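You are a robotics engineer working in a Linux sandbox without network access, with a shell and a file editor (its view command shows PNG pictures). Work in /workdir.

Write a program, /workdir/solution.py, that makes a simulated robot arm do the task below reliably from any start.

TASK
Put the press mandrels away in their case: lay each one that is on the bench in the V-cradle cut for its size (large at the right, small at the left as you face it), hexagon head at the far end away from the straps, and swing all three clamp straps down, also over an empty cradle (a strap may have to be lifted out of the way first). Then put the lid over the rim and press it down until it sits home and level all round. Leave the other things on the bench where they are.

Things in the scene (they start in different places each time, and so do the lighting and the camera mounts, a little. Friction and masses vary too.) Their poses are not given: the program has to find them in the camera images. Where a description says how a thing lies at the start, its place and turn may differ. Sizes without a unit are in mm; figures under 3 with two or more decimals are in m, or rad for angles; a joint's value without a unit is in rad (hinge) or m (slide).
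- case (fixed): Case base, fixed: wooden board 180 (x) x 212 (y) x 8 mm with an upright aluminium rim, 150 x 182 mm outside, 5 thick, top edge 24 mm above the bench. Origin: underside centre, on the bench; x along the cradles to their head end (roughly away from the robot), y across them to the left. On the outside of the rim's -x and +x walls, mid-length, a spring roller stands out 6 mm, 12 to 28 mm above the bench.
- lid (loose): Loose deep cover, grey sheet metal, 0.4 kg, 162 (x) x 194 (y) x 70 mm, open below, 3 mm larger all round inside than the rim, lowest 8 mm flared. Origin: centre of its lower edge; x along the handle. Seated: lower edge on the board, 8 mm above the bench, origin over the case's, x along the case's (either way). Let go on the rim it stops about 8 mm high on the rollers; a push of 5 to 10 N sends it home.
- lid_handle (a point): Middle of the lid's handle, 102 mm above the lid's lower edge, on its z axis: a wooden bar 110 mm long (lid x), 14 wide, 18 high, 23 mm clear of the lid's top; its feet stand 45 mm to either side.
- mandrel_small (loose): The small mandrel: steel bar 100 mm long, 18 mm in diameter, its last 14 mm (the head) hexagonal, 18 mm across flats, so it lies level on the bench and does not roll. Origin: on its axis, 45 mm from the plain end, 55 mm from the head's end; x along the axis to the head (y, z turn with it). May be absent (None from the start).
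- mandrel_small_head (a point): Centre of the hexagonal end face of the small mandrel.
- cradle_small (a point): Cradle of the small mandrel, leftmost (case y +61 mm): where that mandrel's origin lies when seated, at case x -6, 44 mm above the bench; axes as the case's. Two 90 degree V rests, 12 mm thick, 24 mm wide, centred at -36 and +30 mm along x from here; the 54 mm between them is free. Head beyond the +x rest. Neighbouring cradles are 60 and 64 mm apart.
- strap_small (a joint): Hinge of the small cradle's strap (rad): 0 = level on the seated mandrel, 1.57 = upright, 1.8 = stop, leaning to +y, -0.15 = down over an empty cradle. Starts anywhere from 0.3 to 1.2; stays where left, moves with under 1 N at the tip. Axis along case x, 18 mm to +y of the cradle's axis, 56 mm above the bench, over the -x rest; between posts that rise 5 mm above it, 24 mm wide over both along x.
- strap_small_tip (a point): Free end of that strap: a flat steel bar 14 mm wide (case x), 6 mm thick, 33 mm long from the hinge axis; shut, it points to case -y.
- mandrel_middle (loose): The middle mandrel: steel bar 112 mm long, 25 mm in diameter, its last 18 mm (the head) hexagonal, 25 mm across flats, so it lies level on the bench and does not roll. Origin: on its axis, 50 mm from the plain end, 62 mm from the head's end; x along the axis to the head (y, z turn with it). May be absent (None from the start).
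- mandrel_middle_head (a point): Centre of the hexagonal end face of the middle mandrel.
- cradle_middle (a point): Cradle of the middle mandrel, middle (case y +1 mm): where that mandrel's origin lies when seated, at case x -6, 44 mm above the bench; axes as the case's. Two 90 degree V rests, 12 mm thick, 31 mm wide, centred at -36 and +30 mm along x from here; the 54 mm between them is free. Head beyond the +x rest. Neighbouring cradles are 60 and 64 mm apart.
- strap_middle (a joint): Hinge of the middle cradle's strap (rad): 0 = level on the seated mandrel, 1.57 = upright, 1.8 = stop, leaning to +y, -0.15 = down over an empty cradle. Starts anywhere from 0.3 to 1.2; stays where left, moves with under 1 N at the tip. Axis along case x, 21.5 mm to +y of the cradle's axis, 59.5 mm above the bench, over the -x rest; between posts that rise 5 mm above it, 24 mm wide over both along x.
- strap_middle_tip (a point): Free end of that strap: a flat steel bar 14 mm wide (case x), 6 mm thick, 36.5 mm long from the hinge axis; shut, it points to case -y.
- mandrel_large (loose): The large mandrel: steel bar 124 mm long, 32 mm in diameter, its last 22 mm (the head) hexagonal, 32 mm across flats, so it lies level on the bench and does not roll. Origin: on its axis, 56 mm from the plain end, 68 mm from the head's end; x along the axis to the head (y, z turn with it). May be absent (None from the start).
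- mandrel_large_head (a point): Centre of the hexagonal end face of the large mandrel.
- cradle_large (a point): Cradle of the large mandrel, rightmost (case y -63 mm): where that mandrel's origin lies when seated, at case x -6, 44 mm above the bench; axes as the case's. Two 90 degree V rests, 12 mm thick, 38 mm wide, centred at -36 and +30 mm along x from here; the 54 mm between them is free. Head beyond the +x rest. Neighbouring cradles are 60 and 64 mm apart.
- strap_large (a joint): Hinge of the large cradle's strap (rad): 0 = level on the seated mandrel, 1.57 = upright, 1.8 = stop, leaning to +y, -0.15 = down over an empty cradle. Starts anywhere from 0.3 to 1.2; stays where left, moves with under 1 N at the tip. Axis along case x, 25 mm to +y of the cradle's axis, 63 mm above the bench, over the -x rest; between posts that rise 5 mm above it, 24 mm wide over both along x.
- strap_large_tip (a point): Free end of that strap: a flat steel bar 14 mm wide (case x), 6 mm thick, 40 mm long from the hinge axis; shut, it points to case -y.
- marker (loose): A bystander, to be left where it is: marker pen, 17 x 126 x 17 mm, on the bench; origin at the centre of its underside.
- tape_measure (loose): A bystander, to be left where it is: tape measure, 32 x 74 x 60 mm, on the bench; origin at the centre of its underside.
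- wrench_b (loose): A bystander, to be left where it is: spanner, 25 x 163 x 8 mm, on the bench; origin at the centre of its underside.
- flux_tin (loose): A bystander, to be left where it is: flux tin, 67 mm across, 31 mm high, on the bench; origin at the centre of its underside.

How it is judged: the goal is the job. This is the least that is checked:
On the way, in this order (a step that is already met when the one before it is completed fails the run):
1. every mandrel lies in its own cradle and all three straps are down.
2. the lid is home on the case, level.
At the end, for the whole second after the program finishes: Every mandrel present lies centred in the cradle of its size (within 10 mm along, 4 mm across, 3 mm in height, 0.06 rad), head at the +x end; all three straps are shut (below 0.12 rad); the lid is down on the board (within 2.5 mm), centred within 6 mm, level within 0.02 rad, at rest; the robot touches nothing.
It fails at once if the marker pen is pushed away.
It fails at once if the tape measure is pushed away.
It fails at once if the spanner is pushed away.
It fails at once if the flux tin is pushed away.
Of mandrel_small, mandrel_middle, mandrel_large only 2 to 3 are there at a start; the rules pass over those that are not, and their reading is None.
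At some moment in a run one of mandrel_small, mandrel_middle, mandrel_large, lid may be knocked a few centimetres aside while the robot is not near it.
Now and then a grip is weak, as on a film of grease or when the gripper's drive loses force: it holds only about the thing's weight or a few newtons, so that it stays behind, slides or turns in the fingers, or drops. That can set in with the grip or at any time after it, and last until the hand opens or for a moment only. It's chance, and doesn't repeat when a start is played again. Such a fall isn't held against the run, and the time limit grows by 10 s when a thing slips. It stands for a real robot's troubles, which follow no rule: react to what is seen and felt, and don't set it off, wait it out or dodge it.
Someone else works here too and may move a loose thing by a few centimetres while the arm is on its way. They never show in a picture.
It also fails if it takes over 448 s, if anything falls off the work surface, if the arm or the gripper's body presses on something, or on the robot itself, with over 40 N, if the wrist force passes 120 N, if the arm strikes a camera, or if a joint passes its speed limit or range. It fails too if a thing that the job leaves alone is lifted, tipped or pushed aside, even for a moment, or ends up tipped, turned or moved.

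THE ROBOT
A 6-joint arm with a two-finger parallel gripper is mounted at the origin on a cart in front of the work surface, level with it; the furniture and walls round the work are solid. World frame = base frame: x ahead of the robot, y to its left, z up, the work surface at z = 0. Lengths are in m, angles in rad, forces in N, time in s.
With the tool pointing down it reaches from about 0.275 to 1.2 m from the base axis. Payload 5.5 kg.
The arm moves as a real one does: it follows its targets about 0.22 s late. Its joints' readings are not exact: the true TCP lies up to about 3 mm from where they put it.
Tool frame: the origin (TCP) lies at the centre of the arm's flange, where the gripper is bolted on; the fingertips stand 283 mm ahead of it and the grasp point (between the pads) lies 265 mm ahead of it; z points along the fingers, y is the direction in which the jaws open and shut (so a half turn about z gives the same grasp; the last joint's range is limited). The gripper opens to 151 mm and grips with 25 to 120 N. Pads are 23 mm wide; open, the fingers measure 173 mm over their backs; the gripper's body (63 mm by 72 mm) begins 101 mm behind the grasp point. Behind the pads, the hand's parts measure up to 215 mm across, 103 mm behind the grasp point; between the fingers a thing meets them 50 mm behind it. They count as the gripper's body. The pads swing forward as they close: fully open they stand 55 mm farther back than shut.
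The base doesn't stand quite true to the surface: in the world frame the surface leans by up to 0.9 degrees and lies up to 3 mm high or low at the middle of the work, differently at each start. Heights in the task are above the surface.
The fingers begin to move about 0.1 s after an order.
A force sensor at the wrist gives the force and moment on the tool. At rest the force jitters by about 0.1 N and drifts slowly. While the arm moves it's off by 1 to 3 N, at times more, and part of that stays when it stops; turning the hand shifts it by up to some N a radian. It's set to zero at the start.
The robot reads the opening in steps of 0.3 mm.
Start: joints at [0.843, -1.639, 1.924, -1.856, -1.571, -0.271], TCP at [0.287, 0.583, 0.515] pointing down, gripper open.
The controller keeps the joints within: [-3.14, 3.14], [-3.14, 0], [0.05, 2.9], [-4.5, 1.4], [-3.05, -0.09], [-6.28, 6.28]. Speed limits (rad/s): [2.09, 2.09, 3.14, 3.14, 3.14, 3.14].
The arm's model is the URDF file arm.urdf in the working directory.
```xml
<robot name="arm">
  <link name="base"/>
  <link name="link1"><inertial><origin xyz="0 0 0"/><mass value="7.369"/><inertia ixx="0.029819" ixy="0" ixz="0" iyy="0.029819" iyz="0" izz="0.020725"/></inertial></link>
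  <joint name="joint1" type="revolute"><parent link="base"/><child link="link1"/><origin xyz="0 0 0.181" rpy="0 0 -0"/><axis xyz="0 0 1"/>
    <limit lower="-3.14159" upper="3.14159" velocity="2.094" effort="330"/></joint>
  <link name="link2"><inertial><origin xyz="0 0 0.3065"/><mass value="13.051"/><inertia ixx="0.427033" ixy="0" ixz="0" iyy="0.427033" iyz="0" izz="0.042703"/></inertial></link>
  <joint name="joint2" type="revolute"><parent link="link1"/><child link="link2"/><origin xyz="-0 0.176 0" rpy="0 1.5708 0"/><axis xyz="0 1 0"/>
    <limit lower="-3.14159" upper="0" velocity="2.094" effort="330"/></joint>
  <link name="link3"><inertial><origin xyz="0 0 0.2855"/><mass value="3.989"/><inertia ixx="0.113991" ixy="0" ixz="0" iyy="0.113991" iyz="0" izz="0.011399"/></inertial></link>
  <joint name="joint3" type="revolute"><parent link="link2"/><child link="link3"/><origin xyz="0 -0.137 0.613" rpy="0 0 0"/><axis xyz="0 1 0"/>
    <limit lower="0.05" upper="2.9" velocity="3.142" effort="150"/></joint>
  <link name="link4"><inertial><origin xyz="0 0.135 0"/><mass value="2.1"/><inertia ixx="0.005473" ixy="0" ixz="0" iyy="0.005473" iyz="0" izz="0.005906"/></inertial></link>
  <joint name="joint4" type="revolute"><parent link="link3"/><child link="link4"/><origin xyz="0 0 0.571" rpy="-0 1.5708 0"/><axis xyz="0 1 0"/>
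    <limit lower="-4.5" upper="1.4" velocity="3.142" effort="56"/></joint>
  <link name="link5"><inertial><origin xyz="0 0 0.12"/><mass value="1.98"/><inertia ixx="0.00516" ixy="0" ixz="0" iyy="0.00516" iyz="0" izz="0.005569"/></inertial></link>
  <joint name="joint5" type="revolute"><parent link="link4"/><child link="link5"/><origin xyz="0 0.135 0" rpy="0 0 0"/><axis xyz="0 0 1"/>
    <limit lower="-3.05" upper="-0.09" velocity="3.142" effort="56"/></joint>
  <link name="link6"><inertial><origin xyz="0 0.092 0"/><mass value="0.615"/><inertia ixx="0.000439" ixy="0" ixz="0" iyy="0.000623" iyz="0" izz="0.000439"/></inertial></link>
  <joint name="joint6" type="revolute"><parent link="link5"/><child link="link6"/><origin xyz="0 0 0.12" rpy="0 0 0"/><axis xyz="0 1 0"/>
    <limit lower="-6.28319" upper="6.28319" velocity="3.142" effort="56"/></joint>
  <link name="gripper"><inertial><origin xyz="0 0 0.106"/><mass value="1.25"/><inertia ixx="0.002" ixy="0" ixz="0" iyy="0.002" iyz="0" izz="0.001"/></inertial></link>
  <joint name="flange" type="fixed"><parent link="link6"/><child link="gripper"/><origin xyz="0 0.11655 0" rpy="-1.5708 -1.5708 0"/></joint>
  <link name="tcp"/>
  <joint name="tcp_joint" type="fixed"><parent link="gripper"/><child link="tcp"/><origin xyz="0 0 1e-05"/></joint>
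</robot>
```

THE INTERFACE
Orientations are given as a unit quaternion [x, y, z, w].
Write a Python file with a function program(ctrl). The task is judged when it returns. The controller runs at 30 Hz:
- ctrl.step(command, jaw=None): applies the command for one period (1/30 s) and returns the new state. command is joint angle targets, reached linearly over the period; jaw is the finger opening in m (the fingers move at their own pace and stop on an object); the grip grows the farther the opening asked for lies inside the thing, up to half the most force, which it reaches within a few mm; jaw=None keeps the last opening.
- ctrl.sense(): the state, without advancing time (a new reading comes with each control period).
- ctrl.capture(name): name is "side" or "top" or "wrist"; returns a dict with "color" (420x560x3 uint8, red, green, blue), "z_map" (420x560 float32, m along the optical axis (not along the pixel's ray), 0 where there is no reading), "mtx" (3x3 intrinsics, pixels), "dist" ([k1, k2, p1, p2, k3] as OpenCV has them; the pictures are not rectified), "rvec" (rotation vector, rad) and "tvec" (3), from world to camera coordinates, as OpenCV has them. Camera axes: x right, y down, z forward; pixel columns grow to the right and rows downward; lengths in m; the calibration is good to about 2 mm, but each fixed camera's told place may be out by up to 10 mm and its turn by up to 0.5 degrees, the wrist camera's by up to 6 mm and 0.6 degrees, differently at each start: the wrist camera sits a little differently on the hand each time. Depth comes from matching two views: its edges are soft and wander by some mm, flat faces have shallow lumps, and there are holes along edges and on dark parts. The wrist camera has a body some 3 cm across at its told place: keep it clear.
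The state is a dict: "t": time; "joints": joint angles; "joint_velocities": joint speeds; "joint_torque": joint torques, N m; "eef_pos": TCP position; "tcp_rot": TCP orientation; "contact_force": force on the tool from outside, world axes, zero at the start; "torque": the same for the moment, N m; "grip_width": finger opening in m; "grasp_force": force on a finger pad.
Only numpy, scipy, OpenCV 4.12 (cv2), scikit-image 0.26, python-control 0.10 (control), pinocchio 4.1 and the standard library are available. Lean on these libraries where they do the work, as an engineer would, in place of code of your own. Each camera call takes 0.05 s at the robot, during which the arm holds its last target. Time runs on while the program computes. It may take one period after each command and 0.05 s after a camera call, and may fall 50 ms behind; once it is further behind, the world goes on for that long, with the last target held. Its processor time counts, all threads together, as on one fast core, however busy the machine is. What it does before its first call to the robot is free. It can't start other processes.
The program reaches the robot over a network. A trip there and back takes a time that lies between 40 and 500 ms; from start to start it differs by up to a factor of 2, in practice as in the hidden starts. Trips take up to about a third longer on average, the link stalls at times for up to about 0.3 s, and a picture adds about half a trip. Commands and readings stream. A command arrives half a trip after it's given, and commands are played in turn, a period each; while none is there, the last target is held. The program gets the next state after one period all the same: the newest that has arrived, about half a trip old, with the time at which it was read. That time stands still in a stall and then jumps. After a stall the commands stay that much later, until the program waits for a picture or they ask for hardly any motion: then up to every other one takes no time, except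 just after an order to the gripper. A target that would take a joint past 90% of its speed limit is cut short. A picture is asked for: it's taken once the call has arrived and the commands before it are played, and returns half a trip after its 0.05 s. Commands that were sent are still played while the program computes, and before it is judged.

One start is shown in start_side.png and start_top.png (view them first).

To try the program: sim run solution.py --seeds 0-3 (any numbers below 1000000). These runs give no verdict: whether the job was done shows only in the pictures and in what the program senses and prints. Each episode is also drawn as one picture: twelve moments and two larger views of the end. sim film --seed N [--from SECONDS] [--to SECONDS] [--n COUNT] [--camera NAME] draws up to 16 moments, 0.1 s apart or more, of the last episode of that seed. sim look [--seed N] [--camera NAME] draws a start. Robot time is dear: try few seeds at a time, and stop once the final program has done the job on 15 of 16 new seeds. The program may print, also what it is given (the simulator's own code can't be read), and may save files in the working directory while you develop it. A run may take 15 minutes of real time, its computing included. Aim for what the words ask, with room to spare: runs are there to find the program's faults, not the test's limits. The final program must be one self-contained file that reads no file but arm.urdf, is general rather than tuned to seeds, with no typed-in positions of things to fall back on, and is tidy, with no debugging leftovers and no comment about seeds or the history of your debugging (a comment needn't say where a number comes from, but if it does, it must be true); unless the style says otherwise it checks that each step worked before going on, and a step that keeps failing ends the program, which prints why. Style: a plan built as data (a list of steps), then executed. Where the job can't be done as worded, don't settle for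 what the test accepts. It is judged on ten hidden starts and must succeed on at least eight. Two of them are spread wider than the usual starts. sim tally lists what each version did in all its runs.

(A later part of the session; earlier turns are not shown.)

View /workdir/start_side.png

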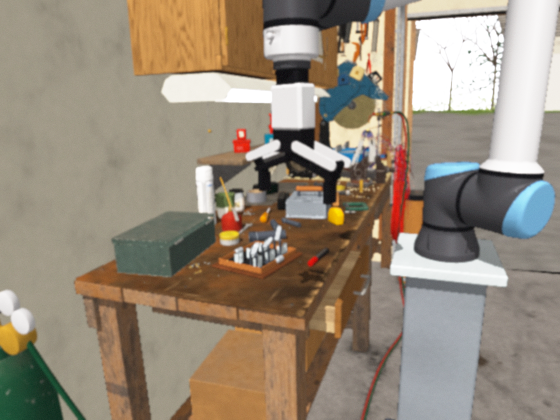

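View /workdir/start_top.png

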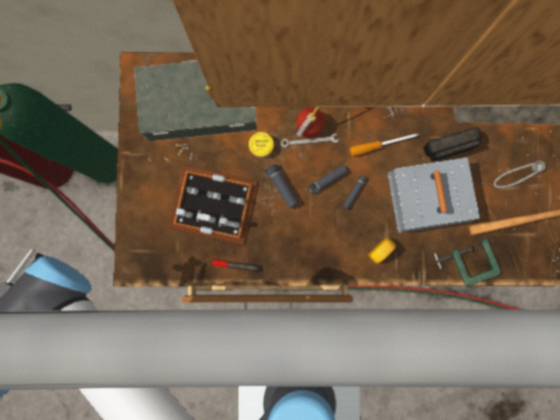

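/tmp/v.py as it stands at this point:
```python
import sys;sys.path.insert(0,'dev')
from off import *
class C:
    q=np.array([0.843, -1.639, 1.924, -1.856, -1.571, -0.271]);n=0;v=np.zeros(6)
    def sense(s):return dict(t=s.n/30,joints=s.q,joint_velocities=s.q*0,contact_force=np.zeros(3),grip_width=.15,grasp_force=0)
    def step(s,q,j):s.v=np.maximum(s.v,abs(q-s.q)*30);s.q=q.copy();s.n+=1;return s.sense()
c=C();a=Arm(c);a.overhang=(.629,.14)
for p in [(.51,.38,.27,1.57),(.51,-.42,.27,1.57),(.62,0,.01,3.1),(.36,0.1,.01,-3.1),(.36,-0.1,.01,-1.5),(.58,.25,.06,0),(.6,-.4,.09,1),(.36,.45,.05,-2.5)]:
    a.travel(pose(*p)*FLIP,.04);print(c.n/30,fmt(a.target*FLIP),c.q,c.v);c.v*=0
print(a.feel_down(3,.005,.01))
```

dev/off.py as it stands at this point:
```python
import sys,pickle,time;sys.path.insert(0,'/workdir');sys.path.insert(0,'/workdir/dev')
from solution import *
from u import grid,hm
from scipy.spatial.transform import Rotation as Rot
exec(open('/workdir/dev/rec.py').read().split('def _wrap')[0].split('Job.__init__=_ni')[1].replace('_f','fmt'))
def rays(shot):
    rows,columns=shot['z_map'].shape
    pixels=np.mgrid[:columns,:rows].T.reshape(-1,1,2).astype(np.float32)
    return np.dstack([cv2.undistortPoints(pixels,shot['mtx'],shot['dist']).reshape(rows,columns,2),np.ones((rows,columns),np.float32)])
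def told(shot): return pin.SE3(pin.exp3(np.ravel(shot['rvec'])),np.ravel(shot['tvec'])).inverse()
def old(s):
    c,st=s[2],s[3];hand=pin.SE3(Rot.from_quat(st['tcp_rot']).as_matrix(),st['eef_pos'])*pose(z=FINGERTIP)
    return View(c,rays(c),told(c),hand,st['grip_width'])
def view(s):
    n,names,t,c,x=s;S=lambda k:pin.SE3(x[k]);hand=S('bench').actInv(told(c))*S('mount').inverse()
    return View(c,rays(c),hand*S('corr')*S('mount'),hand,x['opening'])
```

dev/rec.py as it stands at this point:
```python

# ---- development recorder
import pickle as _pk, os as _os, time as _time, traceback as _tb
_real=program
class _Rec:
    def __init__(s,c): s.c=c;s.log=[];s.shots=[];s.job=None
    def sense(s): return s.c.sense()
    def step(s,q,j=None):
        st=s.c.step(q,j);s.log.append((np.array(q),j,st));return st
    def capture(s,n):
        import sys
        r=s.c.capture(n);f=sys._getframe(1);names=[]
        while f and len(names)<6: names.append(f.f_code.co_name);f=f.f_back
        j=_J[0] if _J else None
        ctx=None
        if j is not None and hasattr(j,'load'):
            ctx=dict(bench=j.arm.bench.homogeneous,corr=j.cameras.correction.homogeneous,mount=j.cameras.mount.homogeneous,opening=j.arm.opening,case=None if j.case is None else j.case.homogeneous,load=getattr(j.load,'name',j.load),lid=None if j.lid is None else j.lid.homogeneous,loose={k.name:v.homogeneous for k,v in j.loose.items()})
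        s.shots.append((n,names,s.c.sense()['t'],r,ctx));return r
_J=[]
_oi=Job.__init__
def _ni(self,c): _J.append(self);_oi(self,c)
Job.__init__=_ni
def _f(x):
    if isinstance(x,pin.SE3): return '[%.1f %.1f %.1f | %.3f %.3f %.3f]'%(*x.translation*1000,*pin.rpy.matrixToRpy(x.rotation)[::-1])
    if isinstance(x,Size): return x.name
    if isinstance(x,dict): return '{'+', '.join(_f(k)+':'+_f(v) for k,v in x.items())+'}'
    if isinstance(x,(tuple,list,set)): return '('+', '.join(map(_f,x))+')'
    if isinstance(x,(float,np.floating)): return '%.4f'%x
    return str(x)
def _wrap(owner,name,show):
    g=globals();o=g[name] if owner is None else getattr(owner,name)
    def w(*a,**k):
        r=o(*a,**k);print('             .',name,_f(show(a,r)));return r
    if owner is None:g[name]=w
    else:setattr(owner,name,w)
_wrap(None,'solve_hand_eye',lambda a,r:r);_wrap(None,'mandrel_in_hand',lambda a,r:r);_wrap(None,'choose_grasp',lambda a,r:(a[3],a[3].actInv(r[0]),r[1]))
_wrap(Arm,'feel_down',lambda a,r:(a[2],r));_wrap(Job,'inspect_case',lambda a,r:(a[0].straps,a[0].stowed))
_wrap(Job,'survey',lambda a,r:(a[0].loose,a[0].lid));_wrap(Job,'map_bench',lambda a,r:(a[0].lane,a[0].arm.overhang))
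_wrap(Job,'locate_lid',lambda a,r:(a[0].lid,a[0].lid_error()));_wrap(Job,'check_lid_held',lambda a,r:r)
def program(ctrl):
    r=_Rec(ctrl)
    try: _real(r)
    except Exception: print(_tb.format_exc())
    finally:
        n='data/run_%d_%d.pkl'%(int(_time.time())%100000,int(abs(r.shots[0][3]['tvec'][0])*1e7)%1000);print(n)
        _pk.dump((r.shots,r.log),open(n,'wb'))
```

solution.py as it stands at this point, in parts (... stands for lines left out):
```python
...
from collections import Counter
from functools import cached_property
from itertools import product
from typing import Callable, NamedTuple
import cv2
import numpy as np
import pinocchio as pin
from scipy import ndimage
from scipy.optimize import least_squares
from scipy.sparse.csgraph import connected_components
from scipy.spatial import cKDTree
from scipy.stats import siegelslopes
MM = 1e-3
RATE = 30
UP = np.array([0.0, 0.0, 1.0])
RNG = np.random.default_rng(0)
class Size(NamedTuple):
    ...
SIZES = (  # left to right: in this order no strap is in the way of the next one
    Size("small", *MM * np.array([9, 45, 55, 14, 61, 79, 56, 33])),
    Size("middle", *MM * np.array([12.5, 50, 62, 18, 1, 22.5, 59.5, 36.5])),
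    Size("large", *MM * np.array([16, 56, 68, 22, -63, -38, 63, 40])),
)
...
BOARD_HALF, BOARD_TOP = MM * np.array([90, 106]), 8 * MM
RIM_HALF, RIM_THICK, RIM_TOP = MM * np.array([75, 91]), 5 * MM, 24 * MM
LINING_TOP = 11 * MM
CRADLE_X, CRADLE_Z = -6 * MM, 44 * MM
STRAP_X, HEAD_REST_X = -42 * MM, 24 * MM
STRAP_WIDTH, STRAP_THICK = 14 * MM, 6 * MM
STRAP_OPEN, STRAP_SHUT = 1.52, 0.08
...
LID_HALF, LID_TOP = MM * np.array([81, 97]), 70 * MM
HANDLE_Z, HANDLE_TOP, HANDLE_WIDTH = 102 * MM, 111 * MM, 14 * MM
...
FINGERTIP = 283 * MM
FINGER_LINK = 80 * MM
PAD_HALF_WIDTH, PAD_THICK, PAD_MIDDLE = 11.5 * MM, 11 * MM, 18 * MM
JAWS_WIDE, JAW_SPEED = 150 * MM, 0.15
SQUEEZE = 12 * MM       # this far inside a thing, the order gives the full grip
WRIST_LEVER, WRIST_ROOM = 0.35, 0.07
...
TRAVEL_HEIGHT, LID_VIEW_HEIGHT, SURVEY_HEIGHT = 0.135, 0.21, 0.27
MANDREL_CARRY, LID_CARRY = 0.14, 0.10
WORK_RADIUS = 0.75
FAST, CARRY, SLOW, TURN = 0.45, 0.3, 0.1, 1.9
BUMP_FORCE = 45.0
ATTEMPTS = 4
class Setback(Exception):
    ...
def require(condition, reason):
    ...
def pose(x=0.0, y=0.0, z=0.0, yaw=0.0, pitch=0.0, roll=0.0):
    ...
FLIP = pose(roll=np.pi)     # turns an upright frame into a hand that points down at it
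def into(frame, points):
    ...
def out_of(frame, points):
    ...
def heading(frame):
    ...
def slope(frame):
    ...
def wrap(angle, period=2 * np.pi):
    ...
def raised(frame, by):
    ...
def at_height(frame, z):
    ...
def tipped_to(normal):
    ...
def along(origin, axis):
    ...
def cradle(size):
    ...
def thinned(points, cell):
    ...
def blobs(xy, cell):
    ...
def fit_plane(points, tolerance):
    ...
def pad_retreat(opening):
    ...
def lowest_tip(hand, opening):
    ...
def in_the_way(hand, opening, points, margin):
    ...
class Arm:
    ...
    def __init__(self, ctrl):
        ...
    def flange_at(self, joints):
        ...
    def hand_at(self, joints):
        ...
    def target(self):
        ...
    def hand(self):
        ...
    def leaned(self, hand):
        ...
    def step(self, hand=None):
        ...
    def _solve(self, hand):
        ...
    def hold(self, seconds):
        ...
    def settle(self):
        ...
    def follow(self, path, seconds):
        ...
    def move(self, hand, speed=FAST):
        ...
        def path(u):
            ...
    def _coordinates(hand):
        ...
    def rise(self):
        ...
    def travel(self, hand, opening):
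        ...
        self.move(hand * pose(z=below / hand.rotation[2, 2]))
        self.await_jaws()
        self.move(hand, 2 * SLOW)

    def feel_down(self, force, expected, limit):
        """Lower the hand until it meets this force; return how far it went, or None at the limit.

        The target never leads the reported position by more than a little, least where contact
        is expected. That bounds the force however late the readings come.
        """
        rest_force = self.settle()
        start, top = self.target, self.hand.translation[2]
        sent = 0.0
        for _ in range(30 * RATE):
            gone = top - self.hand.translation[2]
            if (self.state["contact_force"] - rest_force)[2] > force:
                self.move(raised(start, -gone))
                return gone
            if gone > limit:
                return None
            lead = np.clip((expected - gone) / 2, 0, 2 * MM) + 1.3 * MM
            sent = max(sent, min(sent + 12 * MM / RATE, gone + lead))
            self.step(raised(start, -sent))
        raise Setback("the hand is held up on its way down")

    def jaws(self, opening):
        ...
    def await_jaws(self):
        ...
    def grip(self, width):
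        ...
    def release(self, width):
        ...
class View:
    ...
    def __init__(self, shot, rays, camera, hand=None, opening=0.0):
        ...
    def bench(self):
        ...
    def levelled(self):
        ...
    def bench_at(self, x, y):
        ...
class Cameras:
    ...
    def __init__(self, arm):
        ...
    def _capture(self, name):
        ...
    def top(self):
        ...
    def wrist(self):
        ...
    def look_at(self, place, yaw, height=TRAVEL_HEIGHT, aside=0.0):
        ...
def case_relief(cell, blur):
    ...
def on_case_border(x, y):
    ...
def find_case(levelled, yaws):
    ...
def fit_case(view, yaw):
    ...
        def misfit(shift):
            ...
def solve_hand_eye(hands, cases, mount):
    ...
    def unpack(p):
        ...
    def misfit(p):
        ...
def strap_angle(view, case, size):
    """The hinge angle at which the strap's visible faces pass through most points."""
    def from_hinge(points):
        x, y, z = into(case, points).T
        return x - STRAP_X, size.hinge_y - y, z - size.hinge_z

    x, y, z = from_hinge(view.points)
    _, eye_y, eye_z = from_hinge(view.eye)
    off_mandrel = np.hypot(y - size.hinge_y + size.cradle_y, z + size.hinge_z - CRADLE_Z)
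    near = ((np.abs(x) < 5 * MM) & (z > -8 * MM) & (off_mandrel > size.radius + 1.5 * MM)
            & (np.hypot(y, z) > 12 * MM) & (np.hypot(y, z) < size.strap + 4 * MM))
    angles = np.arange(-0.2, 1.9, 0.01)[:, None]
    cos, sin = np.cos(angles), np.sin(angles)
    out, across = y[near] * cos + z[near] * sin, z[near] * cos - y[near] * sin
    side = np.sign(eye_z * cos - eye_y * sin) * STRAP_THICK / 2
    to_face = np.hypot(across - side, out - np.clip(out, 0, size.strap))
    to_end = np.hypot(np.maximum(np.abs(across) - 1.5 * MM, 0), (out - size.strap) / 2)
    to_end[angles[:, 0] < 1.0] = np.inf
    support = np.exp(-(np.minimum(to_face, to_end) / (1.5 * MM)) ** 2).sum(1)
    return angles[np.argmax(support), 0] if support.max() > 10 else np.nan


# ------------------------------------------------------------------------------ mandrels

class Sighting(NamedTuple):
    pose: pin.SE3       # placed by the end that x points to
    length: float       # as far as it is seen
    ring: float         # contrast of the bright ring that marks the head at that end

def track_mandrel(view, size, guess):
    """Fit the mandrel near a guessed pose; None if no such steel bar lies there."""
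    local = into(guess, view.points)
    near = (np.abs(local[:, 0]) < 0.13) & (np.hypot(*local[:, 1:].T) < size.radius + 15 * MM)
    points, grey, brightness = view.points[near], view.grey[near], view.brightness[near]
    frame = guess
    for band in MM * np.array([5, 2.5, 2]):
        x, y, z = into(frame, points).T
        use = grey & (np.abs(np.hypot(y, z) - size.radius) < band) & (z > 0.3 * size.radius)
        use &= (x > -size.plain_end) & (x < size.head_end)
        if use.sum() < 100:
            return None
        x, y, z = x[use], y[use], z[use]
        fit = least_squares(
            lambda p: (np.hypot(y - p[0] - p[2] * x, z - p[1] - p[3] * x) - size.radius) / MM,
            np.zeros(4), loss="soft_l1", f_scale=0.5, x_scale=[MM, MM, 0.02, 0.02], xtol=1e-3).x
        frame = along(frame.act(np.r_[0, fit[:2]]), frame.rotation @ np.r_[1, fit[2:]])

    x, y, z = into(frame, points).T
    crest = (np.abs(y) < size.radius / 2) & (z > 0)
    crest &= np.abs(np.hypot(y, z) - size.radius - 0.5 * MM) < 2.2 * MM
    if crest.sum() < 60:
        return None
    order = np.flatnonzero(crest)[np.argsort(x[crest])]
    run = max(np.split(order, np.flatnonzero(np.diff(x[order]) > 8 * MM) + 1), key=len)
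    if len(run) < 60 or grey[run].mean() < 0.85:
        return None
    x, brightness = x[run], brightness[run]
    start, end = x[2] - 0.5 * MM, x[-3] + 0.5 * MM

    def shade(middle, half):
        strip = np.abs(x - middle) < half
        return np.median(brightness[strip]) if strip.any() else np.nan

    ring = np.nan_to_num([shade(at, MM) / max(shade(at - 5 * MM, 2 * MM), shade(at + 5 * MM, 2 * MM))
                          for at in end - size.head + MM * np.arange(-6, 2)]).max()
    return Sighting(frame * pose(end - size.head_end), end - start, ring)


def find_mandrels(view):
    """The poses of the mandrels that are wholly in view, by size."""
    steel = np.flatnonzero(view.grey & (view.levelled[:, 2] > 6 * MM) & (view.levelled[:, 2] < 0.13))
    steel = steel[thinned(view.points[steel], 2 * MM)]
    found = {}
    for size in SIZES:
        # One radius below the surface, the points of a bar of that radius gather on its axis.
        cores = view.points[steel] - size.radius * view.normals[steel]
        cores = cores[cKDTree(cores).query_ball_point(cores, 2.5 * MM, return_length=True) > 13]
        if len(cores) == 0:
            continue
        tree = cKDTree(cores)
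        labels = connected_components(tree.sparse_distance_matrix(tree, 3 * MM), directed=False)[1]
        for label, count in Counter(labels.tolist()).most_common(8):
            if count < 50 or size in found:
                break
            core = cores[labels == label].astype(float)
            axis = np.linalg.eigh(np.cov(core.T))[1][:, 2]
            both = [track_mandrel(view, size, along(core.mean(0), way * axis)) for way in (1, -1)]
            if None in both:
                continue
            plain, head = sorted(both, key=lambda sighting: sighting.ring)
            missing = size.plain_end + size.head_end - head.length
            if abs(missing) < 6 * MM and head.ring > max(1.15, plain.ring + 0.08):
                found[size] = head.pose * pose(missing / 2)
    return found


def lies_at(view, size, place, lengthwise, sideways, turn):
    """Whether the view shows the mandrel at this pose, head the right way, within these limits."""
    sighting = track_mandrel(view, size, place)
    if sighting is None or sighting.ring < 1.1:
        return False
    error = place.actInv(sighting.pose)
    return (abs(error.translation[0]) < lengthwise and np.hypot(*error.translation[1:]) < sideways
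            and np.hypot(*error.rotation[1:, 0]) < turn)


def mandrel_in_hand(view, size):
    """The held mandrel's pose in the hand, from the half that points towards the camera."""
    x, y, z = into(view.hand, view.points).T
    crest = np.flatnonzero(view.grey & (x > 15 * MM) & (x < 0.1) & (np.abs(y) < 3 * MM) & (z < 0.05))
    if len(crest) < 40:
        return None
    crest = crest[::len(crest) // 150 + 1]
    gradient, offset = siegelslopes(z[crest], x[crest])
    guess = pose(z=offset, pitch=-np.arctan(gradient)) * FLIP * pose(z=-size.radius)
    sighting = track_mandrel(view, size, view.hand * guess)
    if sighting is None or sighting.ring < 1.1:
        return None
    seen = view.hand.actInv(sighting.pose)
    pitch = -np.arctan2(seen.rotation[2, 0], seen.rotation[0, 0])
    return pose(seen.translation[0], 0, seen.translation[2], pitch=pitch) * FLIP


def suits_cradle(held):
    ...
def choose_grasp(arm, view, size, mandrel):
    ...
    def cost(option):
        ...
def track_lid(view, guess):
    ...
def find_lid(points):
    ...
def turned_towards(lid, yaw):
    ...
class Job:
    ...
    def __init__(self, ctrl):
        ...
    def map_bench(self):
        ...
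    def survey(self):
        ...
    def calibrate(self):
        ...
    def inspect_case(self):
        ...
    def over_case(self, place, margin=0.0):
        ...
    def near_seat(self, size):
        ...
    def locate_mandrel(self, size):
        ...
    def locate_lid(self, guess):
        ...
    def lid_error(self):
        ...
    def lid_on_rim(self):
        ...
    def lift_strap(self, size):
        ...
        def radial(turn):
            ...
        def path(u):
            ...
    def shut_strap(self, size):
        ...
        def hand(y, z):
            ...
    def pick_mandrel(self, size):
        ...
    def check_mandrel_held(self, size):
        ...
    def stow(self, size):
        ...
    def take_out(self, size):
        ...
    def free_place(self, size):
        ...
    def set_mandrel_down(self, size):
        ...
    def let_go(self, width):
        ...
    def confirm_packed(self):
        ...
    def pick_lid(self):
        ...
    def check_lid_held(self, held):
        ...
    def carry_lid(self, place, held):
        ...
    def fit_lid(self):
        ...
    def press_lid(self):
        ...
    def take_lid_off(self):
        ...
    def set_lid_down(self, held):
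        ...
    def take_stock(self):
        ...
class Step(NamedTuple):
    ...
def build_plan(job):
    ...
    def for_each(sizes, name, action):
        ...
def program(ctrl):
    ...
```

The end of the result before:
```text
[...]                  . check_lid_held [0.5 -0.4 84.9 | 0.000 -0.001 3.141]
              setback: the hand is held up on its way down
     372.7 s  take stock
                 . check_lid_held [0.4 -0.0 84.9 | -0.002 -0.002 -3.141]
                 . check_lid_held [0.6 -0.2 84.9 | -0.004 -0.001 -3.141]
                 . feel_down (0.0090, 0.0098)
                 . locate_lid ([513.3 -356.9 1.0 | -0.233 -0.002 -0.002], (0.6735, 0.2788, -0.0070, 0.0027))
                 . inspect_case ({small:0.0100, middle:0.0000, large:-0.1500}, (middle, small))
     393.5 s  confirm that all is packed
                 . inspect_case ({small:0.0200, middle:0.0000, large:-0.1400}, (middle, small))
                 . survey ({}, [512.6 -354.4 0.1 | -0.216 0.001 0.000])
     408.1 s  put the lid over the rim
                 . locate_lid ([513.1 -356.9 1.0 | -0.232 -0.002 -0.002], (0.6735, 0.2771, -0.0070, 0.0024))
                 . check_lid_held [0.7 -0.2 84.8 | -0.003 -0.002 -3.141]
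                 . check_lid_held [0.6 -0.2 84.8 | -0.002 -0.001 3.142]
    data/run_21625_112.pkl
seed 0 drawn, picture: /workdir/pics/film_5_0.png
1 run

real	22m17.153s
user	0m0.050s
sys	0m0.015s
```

```bash
cd /workdir; wc solution.py; ls -la data; ulimit -f; time sim film --seed 0 --from 170 --to 204 --n 8 --camera side
```

View /workdir/pics/film_5_0.png

```text
 1237  6718 55687 solution.py
total 125856
drwxr-xr-x 2 agent agent     4096 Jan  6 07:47 .
drwxr-xr-x 5 agent agent     4096 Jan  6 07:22 ..
-rw-r--r-- 1 agent agent  4941232 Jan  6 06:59 p0.pkl
-rw-r--r-- 1 agent agent 35299517 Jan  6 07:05 p1.pkl
-rw-r--r-- 1 agent agent 13260048 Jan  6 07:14 p2.pkl
-rw-r--r-- 1 agent agent  8245354 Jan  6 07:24 run_20268_112.pkl
-rw-r--r-- 1 agent agent 67108864 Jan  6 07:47 run_21625_112.pkl
unlimited
picture: /workdir/pics/part_0_0.png

real	0m8.024s
user	0m0.088s
sys	0m0.016s
```

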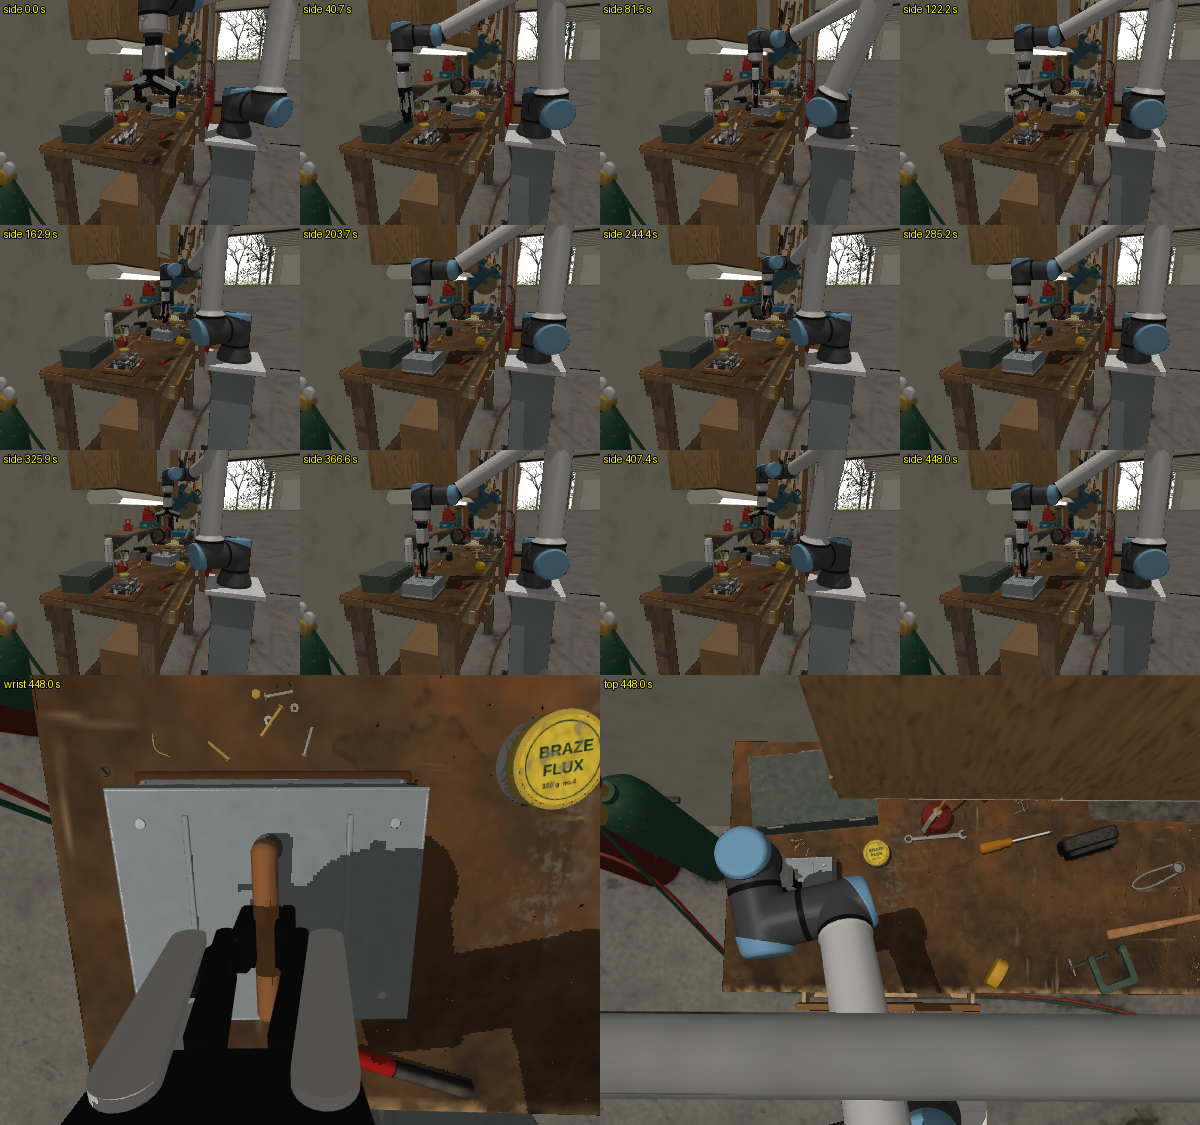

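```bash
cd /workdir; cat > /tmp/v.py <<'E'
import sys;sys.path.insert(0,'dev')
from off import *
U=pickle._Unpickler(open('data/run_21625_112.pkl','rb'))
try:U.load()
except Exception as e:print(e)
sh=[x for x in U.memo.values() if isinstance(x,tuple) and len(x)==5 and x[0] in ('wrist','top') and isinstance(x[1],list)]
pickle.dump((sh,[]),open('data/r0.pkl','wb'))
ims=[]
for i,s in enumerate(sh):
    print(i,s[1][:4],round(s[2],1))
    if 'pick_mandrel' in s[1] or 'stow' in s[1]:
        v=view(s);f=find_mandrels(v);ims.append(s[3]['color'][...,::-1])
        for k,p in f.items():print('   ',k.name,fmt(track_mandrel(v,k,p)),fmt(track_mandrel(v,k,p*pose(10*MM,yaw=np.pi))))
cv2.imwrite('/tmp/a.png',grid(ims[:9],3))
E
python3 /tmp/v.py
```

View /tmp/a.png

```text

0 ['_capture', '__init__', '__init__', '_ni'] 0.4
1 ['_capture', 'top', 'map_bench', 'w'] 1.0
2 ['_capture', 'wrist', 'survey', 'w'] 3.5
3 ['_capture', 'wrist', 'survey', 'w'] 5.5
4 ['_capture', 'wrist', 'survey', 'w'] 7.7
5 ['_capture', 'wrist', 'survey', 'w'] 9.7
6 ['_capture', 'wrist', 'survey', 'w'] 11.8
7 ['_capture', 'wrist', 'survey', 'w'] 14.2
8 ['_capture', 'wrist', 'look_at', 'calibrate'] 22.9
9 ['_capture', 'wrist', 'look_at', 'calibrate'] 25.6
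10 ['_capture', 'wrist', 'look_at', 'calibrate'] 27.6
11 ['_capture', 'wrist', 'look_at', 'calibrate'] 30.5
12 ['_capture', 'wrist', 'look_at', 'inspect_case'] 42.7
13 ['_capture', 'wrist', 'look_at', 'inspect_case'] 50.7
14 ['_capture', 'wrist', 'look_at', 'inspect_case'] 58.7
15 ['_capture', 'wrist', 'look_at', 'locate_mandrel'] 61.8
    small ([441.3 -112.9 9.1 | -2.795 -0.000 0.000], 0.0973, 1.7432) ([429.4 -117.2 9.1 | 0.346 0.000 -0.000], 0.0973, 1.6623)
16 ['_capture', 'wrist', 'pick_mandrel', 'stow'] 67.1
    small ([427.4 -118.1 9.1 | 0.334 -0.007 0.000], 0.0978, 1.5599) ([439.0 -114.1 9.2 | -2.807 0.007 0.000], 0.0978, 1.0019)
17 ['_capture', 'wrist', 'look_at', 'locate_mandrel'] 69.9
    small ([427.1 -118.3 9.2 | 0.348 -0.003 0.000], 0.0947, 1.6194) ([441.5 -113.0 9.2 | -2.794 0.003 0.000], 0.0947, 1.0063)
18 ['_capture', 'wrist', 'pick_mandrel', 'stow'] 75.3
    small ([429.6 -117.0 9.2 | 0.338 -0.001 0.000], 0.0981, 1.6421) ([440.8 -113.1 9.2 | -2.804 0.001 0.000], 0.0981, 1.0000)
19 ['_capture', 'wrist', 'check_mandrel_held', 'stow'] 79.5
    middle ([536.9 21.1 12.6 | 1.795 -0.004 -0.000], 0.1093, 1.7444) ([533.6 35.4 12.6 | -1.347 0.004 0.000], 0.1093, 1.0048)
20 ['_capture', 'wrist', 'check_mandrel_held', 'stow'] 83.9
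21 ['_capture', 'wrist', 'look_at', 'inspect_case'] 93.0
    small ([537.0 375.7 44.1 | 0.049 -0.004 -0.000], 0.0976, 1.4573) ([549.4 376.3 44.1 | -3.093 0.004 0.000], 0.0976, 1.0020)
22 ['_capture', 'wrist', 'look_at', 'locate_mandrel'] 95.5
    middle ([536.9 22.1 12.6 | 1.795 -0.010 -0.000], 0.1071, 1.6086) ([533.2 38.6 12.7 | -1.347 0.010 0.000], 0.1071, 0.9953)
23 ['_capture', 'wrist', 'pick_mandrel', 'stow'] 98.6
    middle ([536.1 24.4 12.4 | 1.779 -0.004 0.000], 0.1098, 1.7880) ([533.2 38.3 12.5 | -1.363 0.004 0.000], 0.1098, 1.0000)
24 ['_capture', 'wrist', 'check_mandrel_held', 'stow'] 102.8
25 ['_capture', 'wrist', 'check_mandrel_held', 'stow'] 105.7
26 ['_capture', 'wrist', 'look_at', 'inspect_case'] 114.2
    small ([536.9 375.7 44.1 | 0.053 -0.003 0.000], 0.0957, 1.4636) ([551.1 376.4 44.1 | -3.089 0.003 0.000], 0.0957, 1.0102)
    middle ([539.8 316.6 43.7 | 0.048 -0.005 0.000], 0.1090, 1.5000) ([554.8 317.3 43.8 | -3.094 0.005 0.000], 0.1090, 1.0061)
27 ['_capture', 'wrist', 'look_at', 'inspect_case'] 122.8
28 ['_capture', 'wrist', 'look_at', 'inspect_case'] 131.9
29 ['_capture', 'wrist', 'look_at', 'inspect_case'] 141.6
30 ['_capture', 'wrist', 'look_at', 'inspect_case'] 143.0
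31 ['_capture', 'wrist', 'survey', 'w'] 145.3
32 ['_capture', 'wrist', 'survey', 'w'] 147.8
33 ['_capture', 'wrist', 'survey', 'w'] 150.2
34 ['_capture', 'wrist', 'survey', 'w'] 152.3
35 ['_capture', 'wrist', 'survey', 'w'] 154.4
36 ['_capture', 'wrist', 'survey', 'w'] 156.7
37 ['_capture', 'wrist', 'look_at', 'locate_lid'] 159.8
38 ['_capture', 'wrist', 'pick_lid', 'fit_lid'] 162.2
39 ['_capture', 'wrist', 'check_lid_held', 'w'] 166.6
```

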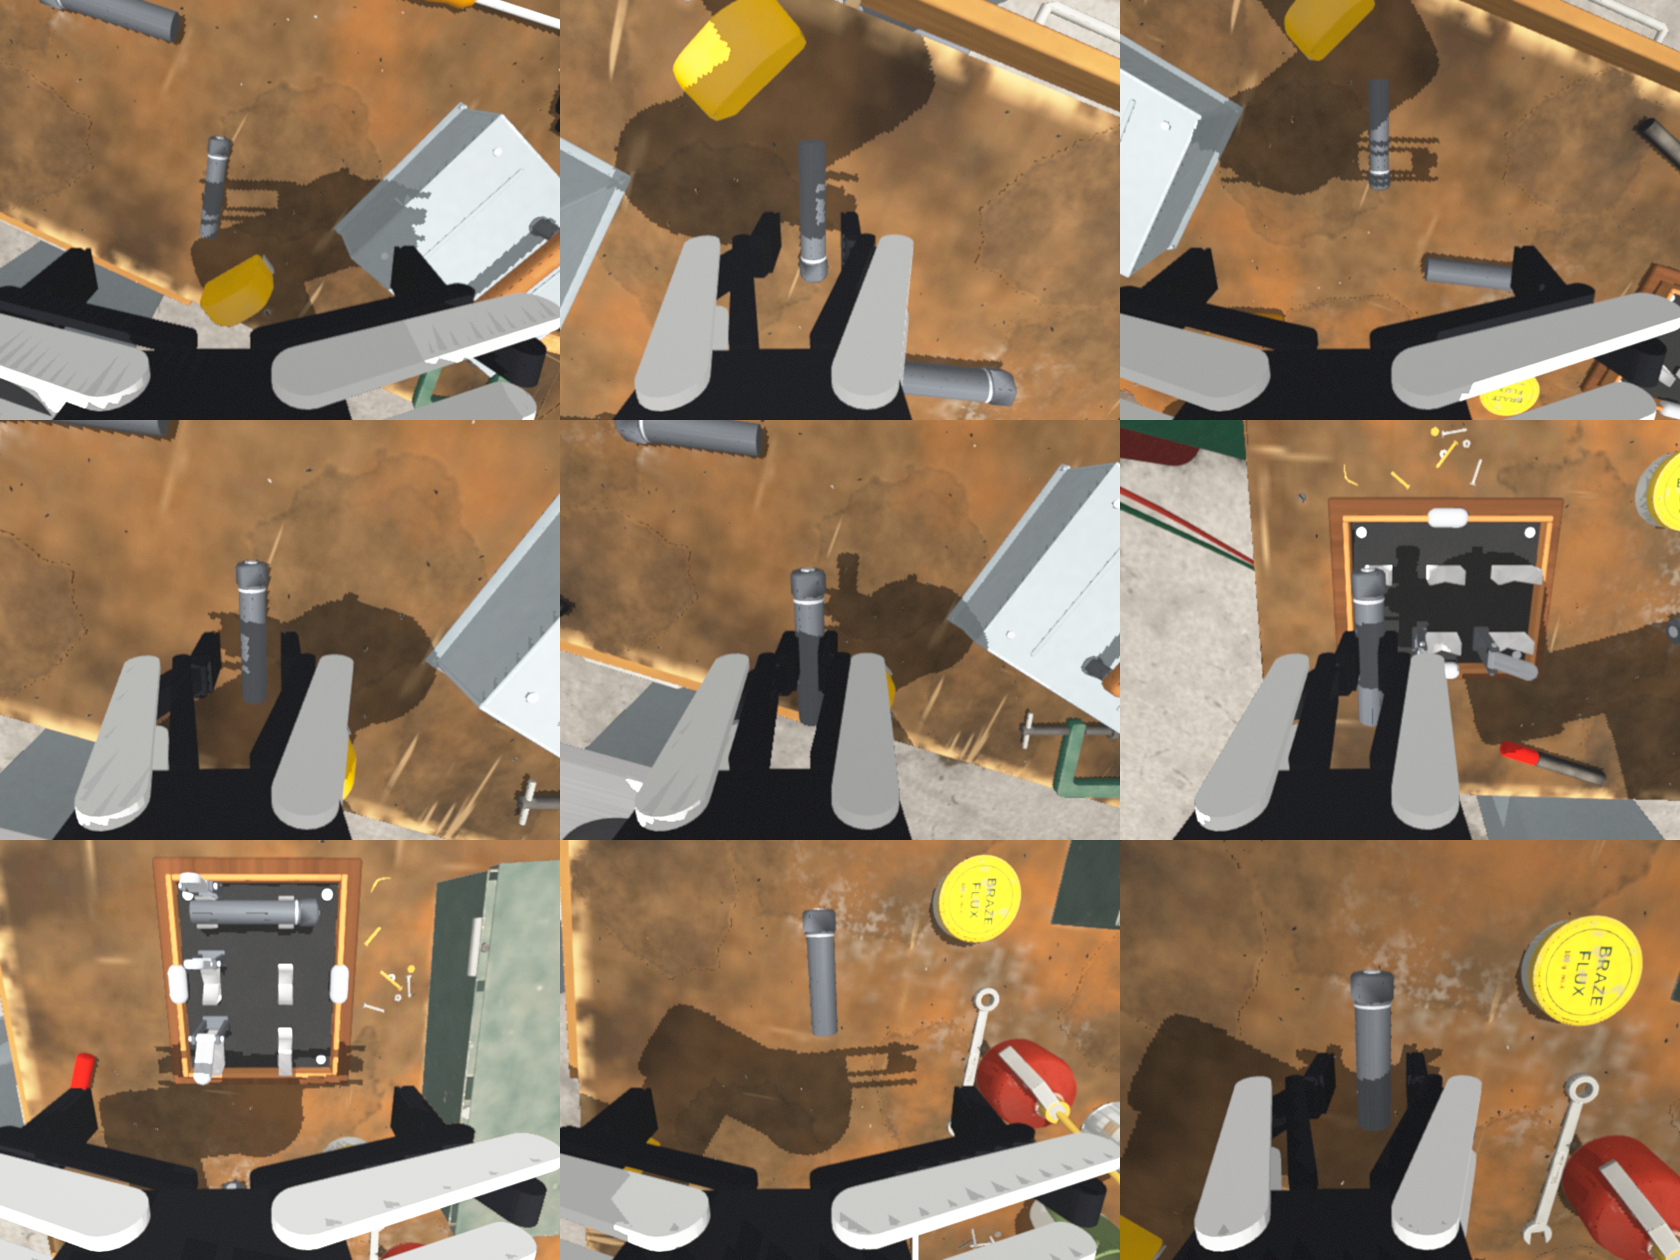

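```bash
cd /workdir; rm data/run_*; python3 - <<'E'
s=open('solution.py').read()
def rep(a,b):
    global s
    assert s.count(a)==1,a
    s=s.replace(a,b)
rep('''        The target never leads the reported position by more than a little, least where contact
        is expected. That bounds the force however late the readings come.
''','''        The target leads the reported position by only a little, least where contact is expected,
        and beyond that it merely creeps on. That bounds the force however late the readings come.
''')
rep('''            sent = max(sent, min(sent + 12 * MM / RATE, gone + lead))''','''            sent += np.clip(gone + lead - sent, 0.7 * MM / RATE, 12 * MM / RATE)''')
rep('''        for _ in range(30 * RATE):
            gone = top - self.hand.translation[2]
''','''        while sent < limit + 6 * MM:
            gone = top - self.hand.translation[2]
''')
rep('''    ring: float         # contrast of the bright ring that marks the head at that end
''','''    ring: float         # brightness of the ring that marks the head at that end; 0 if there is none
''')
rep("x[2] - 0.5 * MM, x[-3] + 0.5 * MM","x[2] - 1.5 * MM, x[-3] + 1.5 * MM     # the very ends are lost in the soft edges")
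rep('''    ring = np.nan_to_num([shade(at, MM) / max(shade(at - 5 * MM, 2 * MM), shade(at + 5 * MM, 2 * MM))
                          for at in end - size.head + MM * np.arange(-6, 2)]).max()
''','''    ring = max([0.0] + [shade(at, MM) for at in end - size.head + MM * np.arange(-7, 2)
                        if shade(at, MM) > 1.13 * max(shade(at + way * 5 * MM, 2 * MM) for way in (-1, 1))])
''')
rep('''            plain, head = sorted(both, key=lambda sighting: sighting.ring)
''','''            head = max(both, key=lambda sighting: sighting.ring)
''')
rep("abs(missing) < 6 * MM and head.ring > max(1.15, plain.ring + 0.08):","abs(missing) < 6 * MM and head.ring:")
s=s.replace("sighting is None or sighting.ring < 1.1","sighting is None or not sighting.ring")
open('solution.py','w').write(s)
s=open('dev/rec.py').read()
rep("        _pk.dump((r.shots,r.log),open(n,'wb'))","""        with open(n,'wb') as f:
            sh=[(a,b,c,{**d,'color':cv2.imencode('.png',d['color'])[1],'z_map':cv2.imencode('.png',np.clip(d['z_map']*20000,0,65535).astype(np.uint16))[1]},e) for a,b,c,d,e in r.shots[:120]]
            _pk.dump((sh,np.array([np.r_[st['t'],q,j,st['eef_pos'],st['contact_force'],st['grip_width'],st['grasp_force']] for q,j,st in r.log],np.float32)),f)""")
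open('dev/rec.py','w').write(s)
open('dev/off.py','a').write('''
def load(f):
    sh,log=pickle.load(open(f,'rb'))
    for s in sh:
        d=s[3]
        if d['color'].ndim<3: d['color']=cv2.imdecode(d['color'],-1);d['z_map']=cv2.imdecode(d['z_map'],-1).astype(np.float32)/20000
    return sh,log
''')
E
cat > /tmp/v.py <<'E'
import sys;sys.path.insert(0,'dev')
from off import *
sh,_=load('data/r0.pkl')
P=[]
for i,s in enumerate(sh):
    if s[0]!='wrist' or s[4] is None: continue
    v=view(s)
    if 'survey' in s[1] and i>20:P.append(v.points)
    if s[4]['load']=='lid':continue
    f=find_mandrels(v)
    for k,p in f.items():
        t=track_mandrel(v,k,p);x,y,z=into(t.pose,v.points).T;u=(abs(x)<.035)&(abs(np.hypot(y,z)-k.radius)<.003)&(z>.2*k.radius)
        r=least_squares(lambda p:np.hypot(y[u]-p[0],z[u]-p[1])-p[2],[0,0,k.radius]).x[2]
        print(i,s[1][2],k.name,fmt(t),fmt(track_mandrel(v,k,p*pose(10*MM,yaw=np.pi)).ring),'r %.1f'%(r*1000),'others',[(o.name,fmt(tuple(q[1:]))) for o in SIZES if o!=k and (q:=track_mandrel(v,o,p*pose(z=k.radius-o.radius)))])
P=np.vstack(P)
for z0 in (.08,.11,.13,.15,.18,.21):
    k=(P[:,2]>z0)&(P[:,0]>.63);print(z0,P[k][np.argsort(P[k,0])[[5,50]]] if k.sum()>50 else None)
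E
python3 /tmp/v.py
```

```text
3 survey middle ([534.7 21.0 17.6 | 1.774 -0.031 0.000], 0.1109, 122.3333) 0.0000 r 9.9 others [('small', '(0.1104, 122.5000)'), ('large', '(0.1109, 122.3333)')]
4 survey small ([493.3 -131.7 13.6 | 0.480 -0.003 -0.000], 0.0963, 125.1667) 0.0000 r 7.1 others [('middle', '(0.0957, 109.0000)'), ('large', '(0.0957, 0.0000)')]
4 survey middle ([535.7 21.6 17.7 | 1.785 -0.021 0.000], 0.1081, 221.5000) 0.0000 r 11.2 others [('small', '(0.1070, 223.6667)'), ('large', '(0.1088, 219.1667)')]
5 survey small ([495.3 -131.7 13.5 | 0.503 0.007 0.000], 0.0991, 219.5000) 0.0000 r 7.6 others [('middle', '(0.0991, 217.3333)'), ('large', '(0.0996, 0.0000)')]
6 survey small ([494.9 -133.4 13.3 | 0.510 -0.005 -0.000], 0.0984, 220.6667) 0.0000 r 7.8 others [('middle', '(0.0991, 207.6667)'), ('large', '(0.0991, 0.0000)')]
9 look_at middle ([532.8 24.9 15.8 | 1.780 -0.024 -0.000], 0.1097, 249.3333) 0.0000 r 11.2 others [('small', '(0.1091, 251.0000)'), ('large', '(0.1095, 247.6667)')]
15 look_at small ([430.3 -116.9 9.1 | 0.346 0.000 -0.000], 0.0993, 234.6667) 139.1667 r 7.7 others [('middle', '(0.0993, 230.0000)'), ('large', '(0.0993, 0.0000)')]
16 pick_mandrel small ([428.4 -117.8 9.1 | 0.334 -0.007 0.000], 0.0998, 251.6667) 0.0000 r 8.0 others [('middle', '(0.0998, 189.3333)'), ('large', '(0.0998, 0.0000)')]
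17 look_at small ([428.0 -117.9 9.2 | 0.348 -0.003 0.000], 0.0967, 239.6667) 0.0000 r 8.5 others [('middle', '(0.0968, 0.0000)'), ('large', '(0.0967, 0.0000)')]
18 pick_mandrel small ([430.5 -116.7 9.2 | 0.338 -0.001 0.000], 0.1001, 248.5000) 0.0000 r 8.3 others [('middle', '(0.1001, 247.1667)'), ('large', '(0.1001, 0.0000)')]
19 check_mandrel_held middle ([536.7 22.0 12.6 | 1.795 -0.004 0.000], 0.1113, 235.5000) 0.0000 r 12.1 others [('small', '(0.1113, 232.5000)'), ('large', '(0.1113, 0.0000)')]
21 look_at small ([538.0 375.8 44.1 | 0.049 -0.004 0.000], 0.0996, 256.0000) 0.0000 r 7.9 others [('middle', '(0.1001, 251.3333)'), ('large', '(0.1001, 0.0000)')]
22 look_at middle ([536.7 23.1 12.6 | 1.795 -0.010 -0.000], 0.1091, 235.6667) 0.0000 r 12.2 others [('small', '(0.1087, 240.5000)'), ('large', '(0.1092, 230.0000)')]
23 pick_mandrel middle ([535.9 25.4 12.4 | 1.779 -0.004 0.000], 0.1118, 227.6667) 0.0000 r 12.4 others [('small', '(0.1117, 0.0000)'), ('large', '(0.1119, 222.6667)')]
26 look_at small ([537.9 375.7 44.1 | 0.053 -0.003 0.000], 0.0977, 254.6667) 0.0000 r 8.0 others [('middle', '(0.0985, 254.0000)'), ('large', '(0.0985, 0.0000)')]
26 look_at middle ([540.8 316.6 43.7 | 0.048 -0.005 0.000], 0.1110, 255.0000) 0.0000 r 11.7 others [('small', '(0.1101, 256.0000)'), ('large', '(0.1108, 255.0000)')]
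27 look_at middle ([541.2 316.5 43.8 | 0.047 -0.006 0.000], 0.1106, 256.0000) 0.0000 r 12.3 others [('small', '(0.1093, 255.5000)'), ('large', '(0.1107, 254.8333)')]
0.08 [[0.7004 0.3774 0.0858]
 [0.7018 0.3648 0.0879]]
0.11 [[ 0.7514 -0.5304  0.2447]
 [ 0.7523 -0.3263  0.2296]]
0.13 [[ 0.7514 -0.5304  0.2447]
 [ 0.7523 -0.3263  0.2296]]
0.15 [[ 0.7514 -0.5304  0.2447]
 [ 0.7523 -0.3263  0.2296]]
0.18 [[ 0.7514 -0.5304  0.2447]
 [ 0.7523 -0.3263  0.2296]]
0.21 [[ 0.7514 -0.5304  0.2447]
 [ 0.7523 -0.3263  0.2296]]
```

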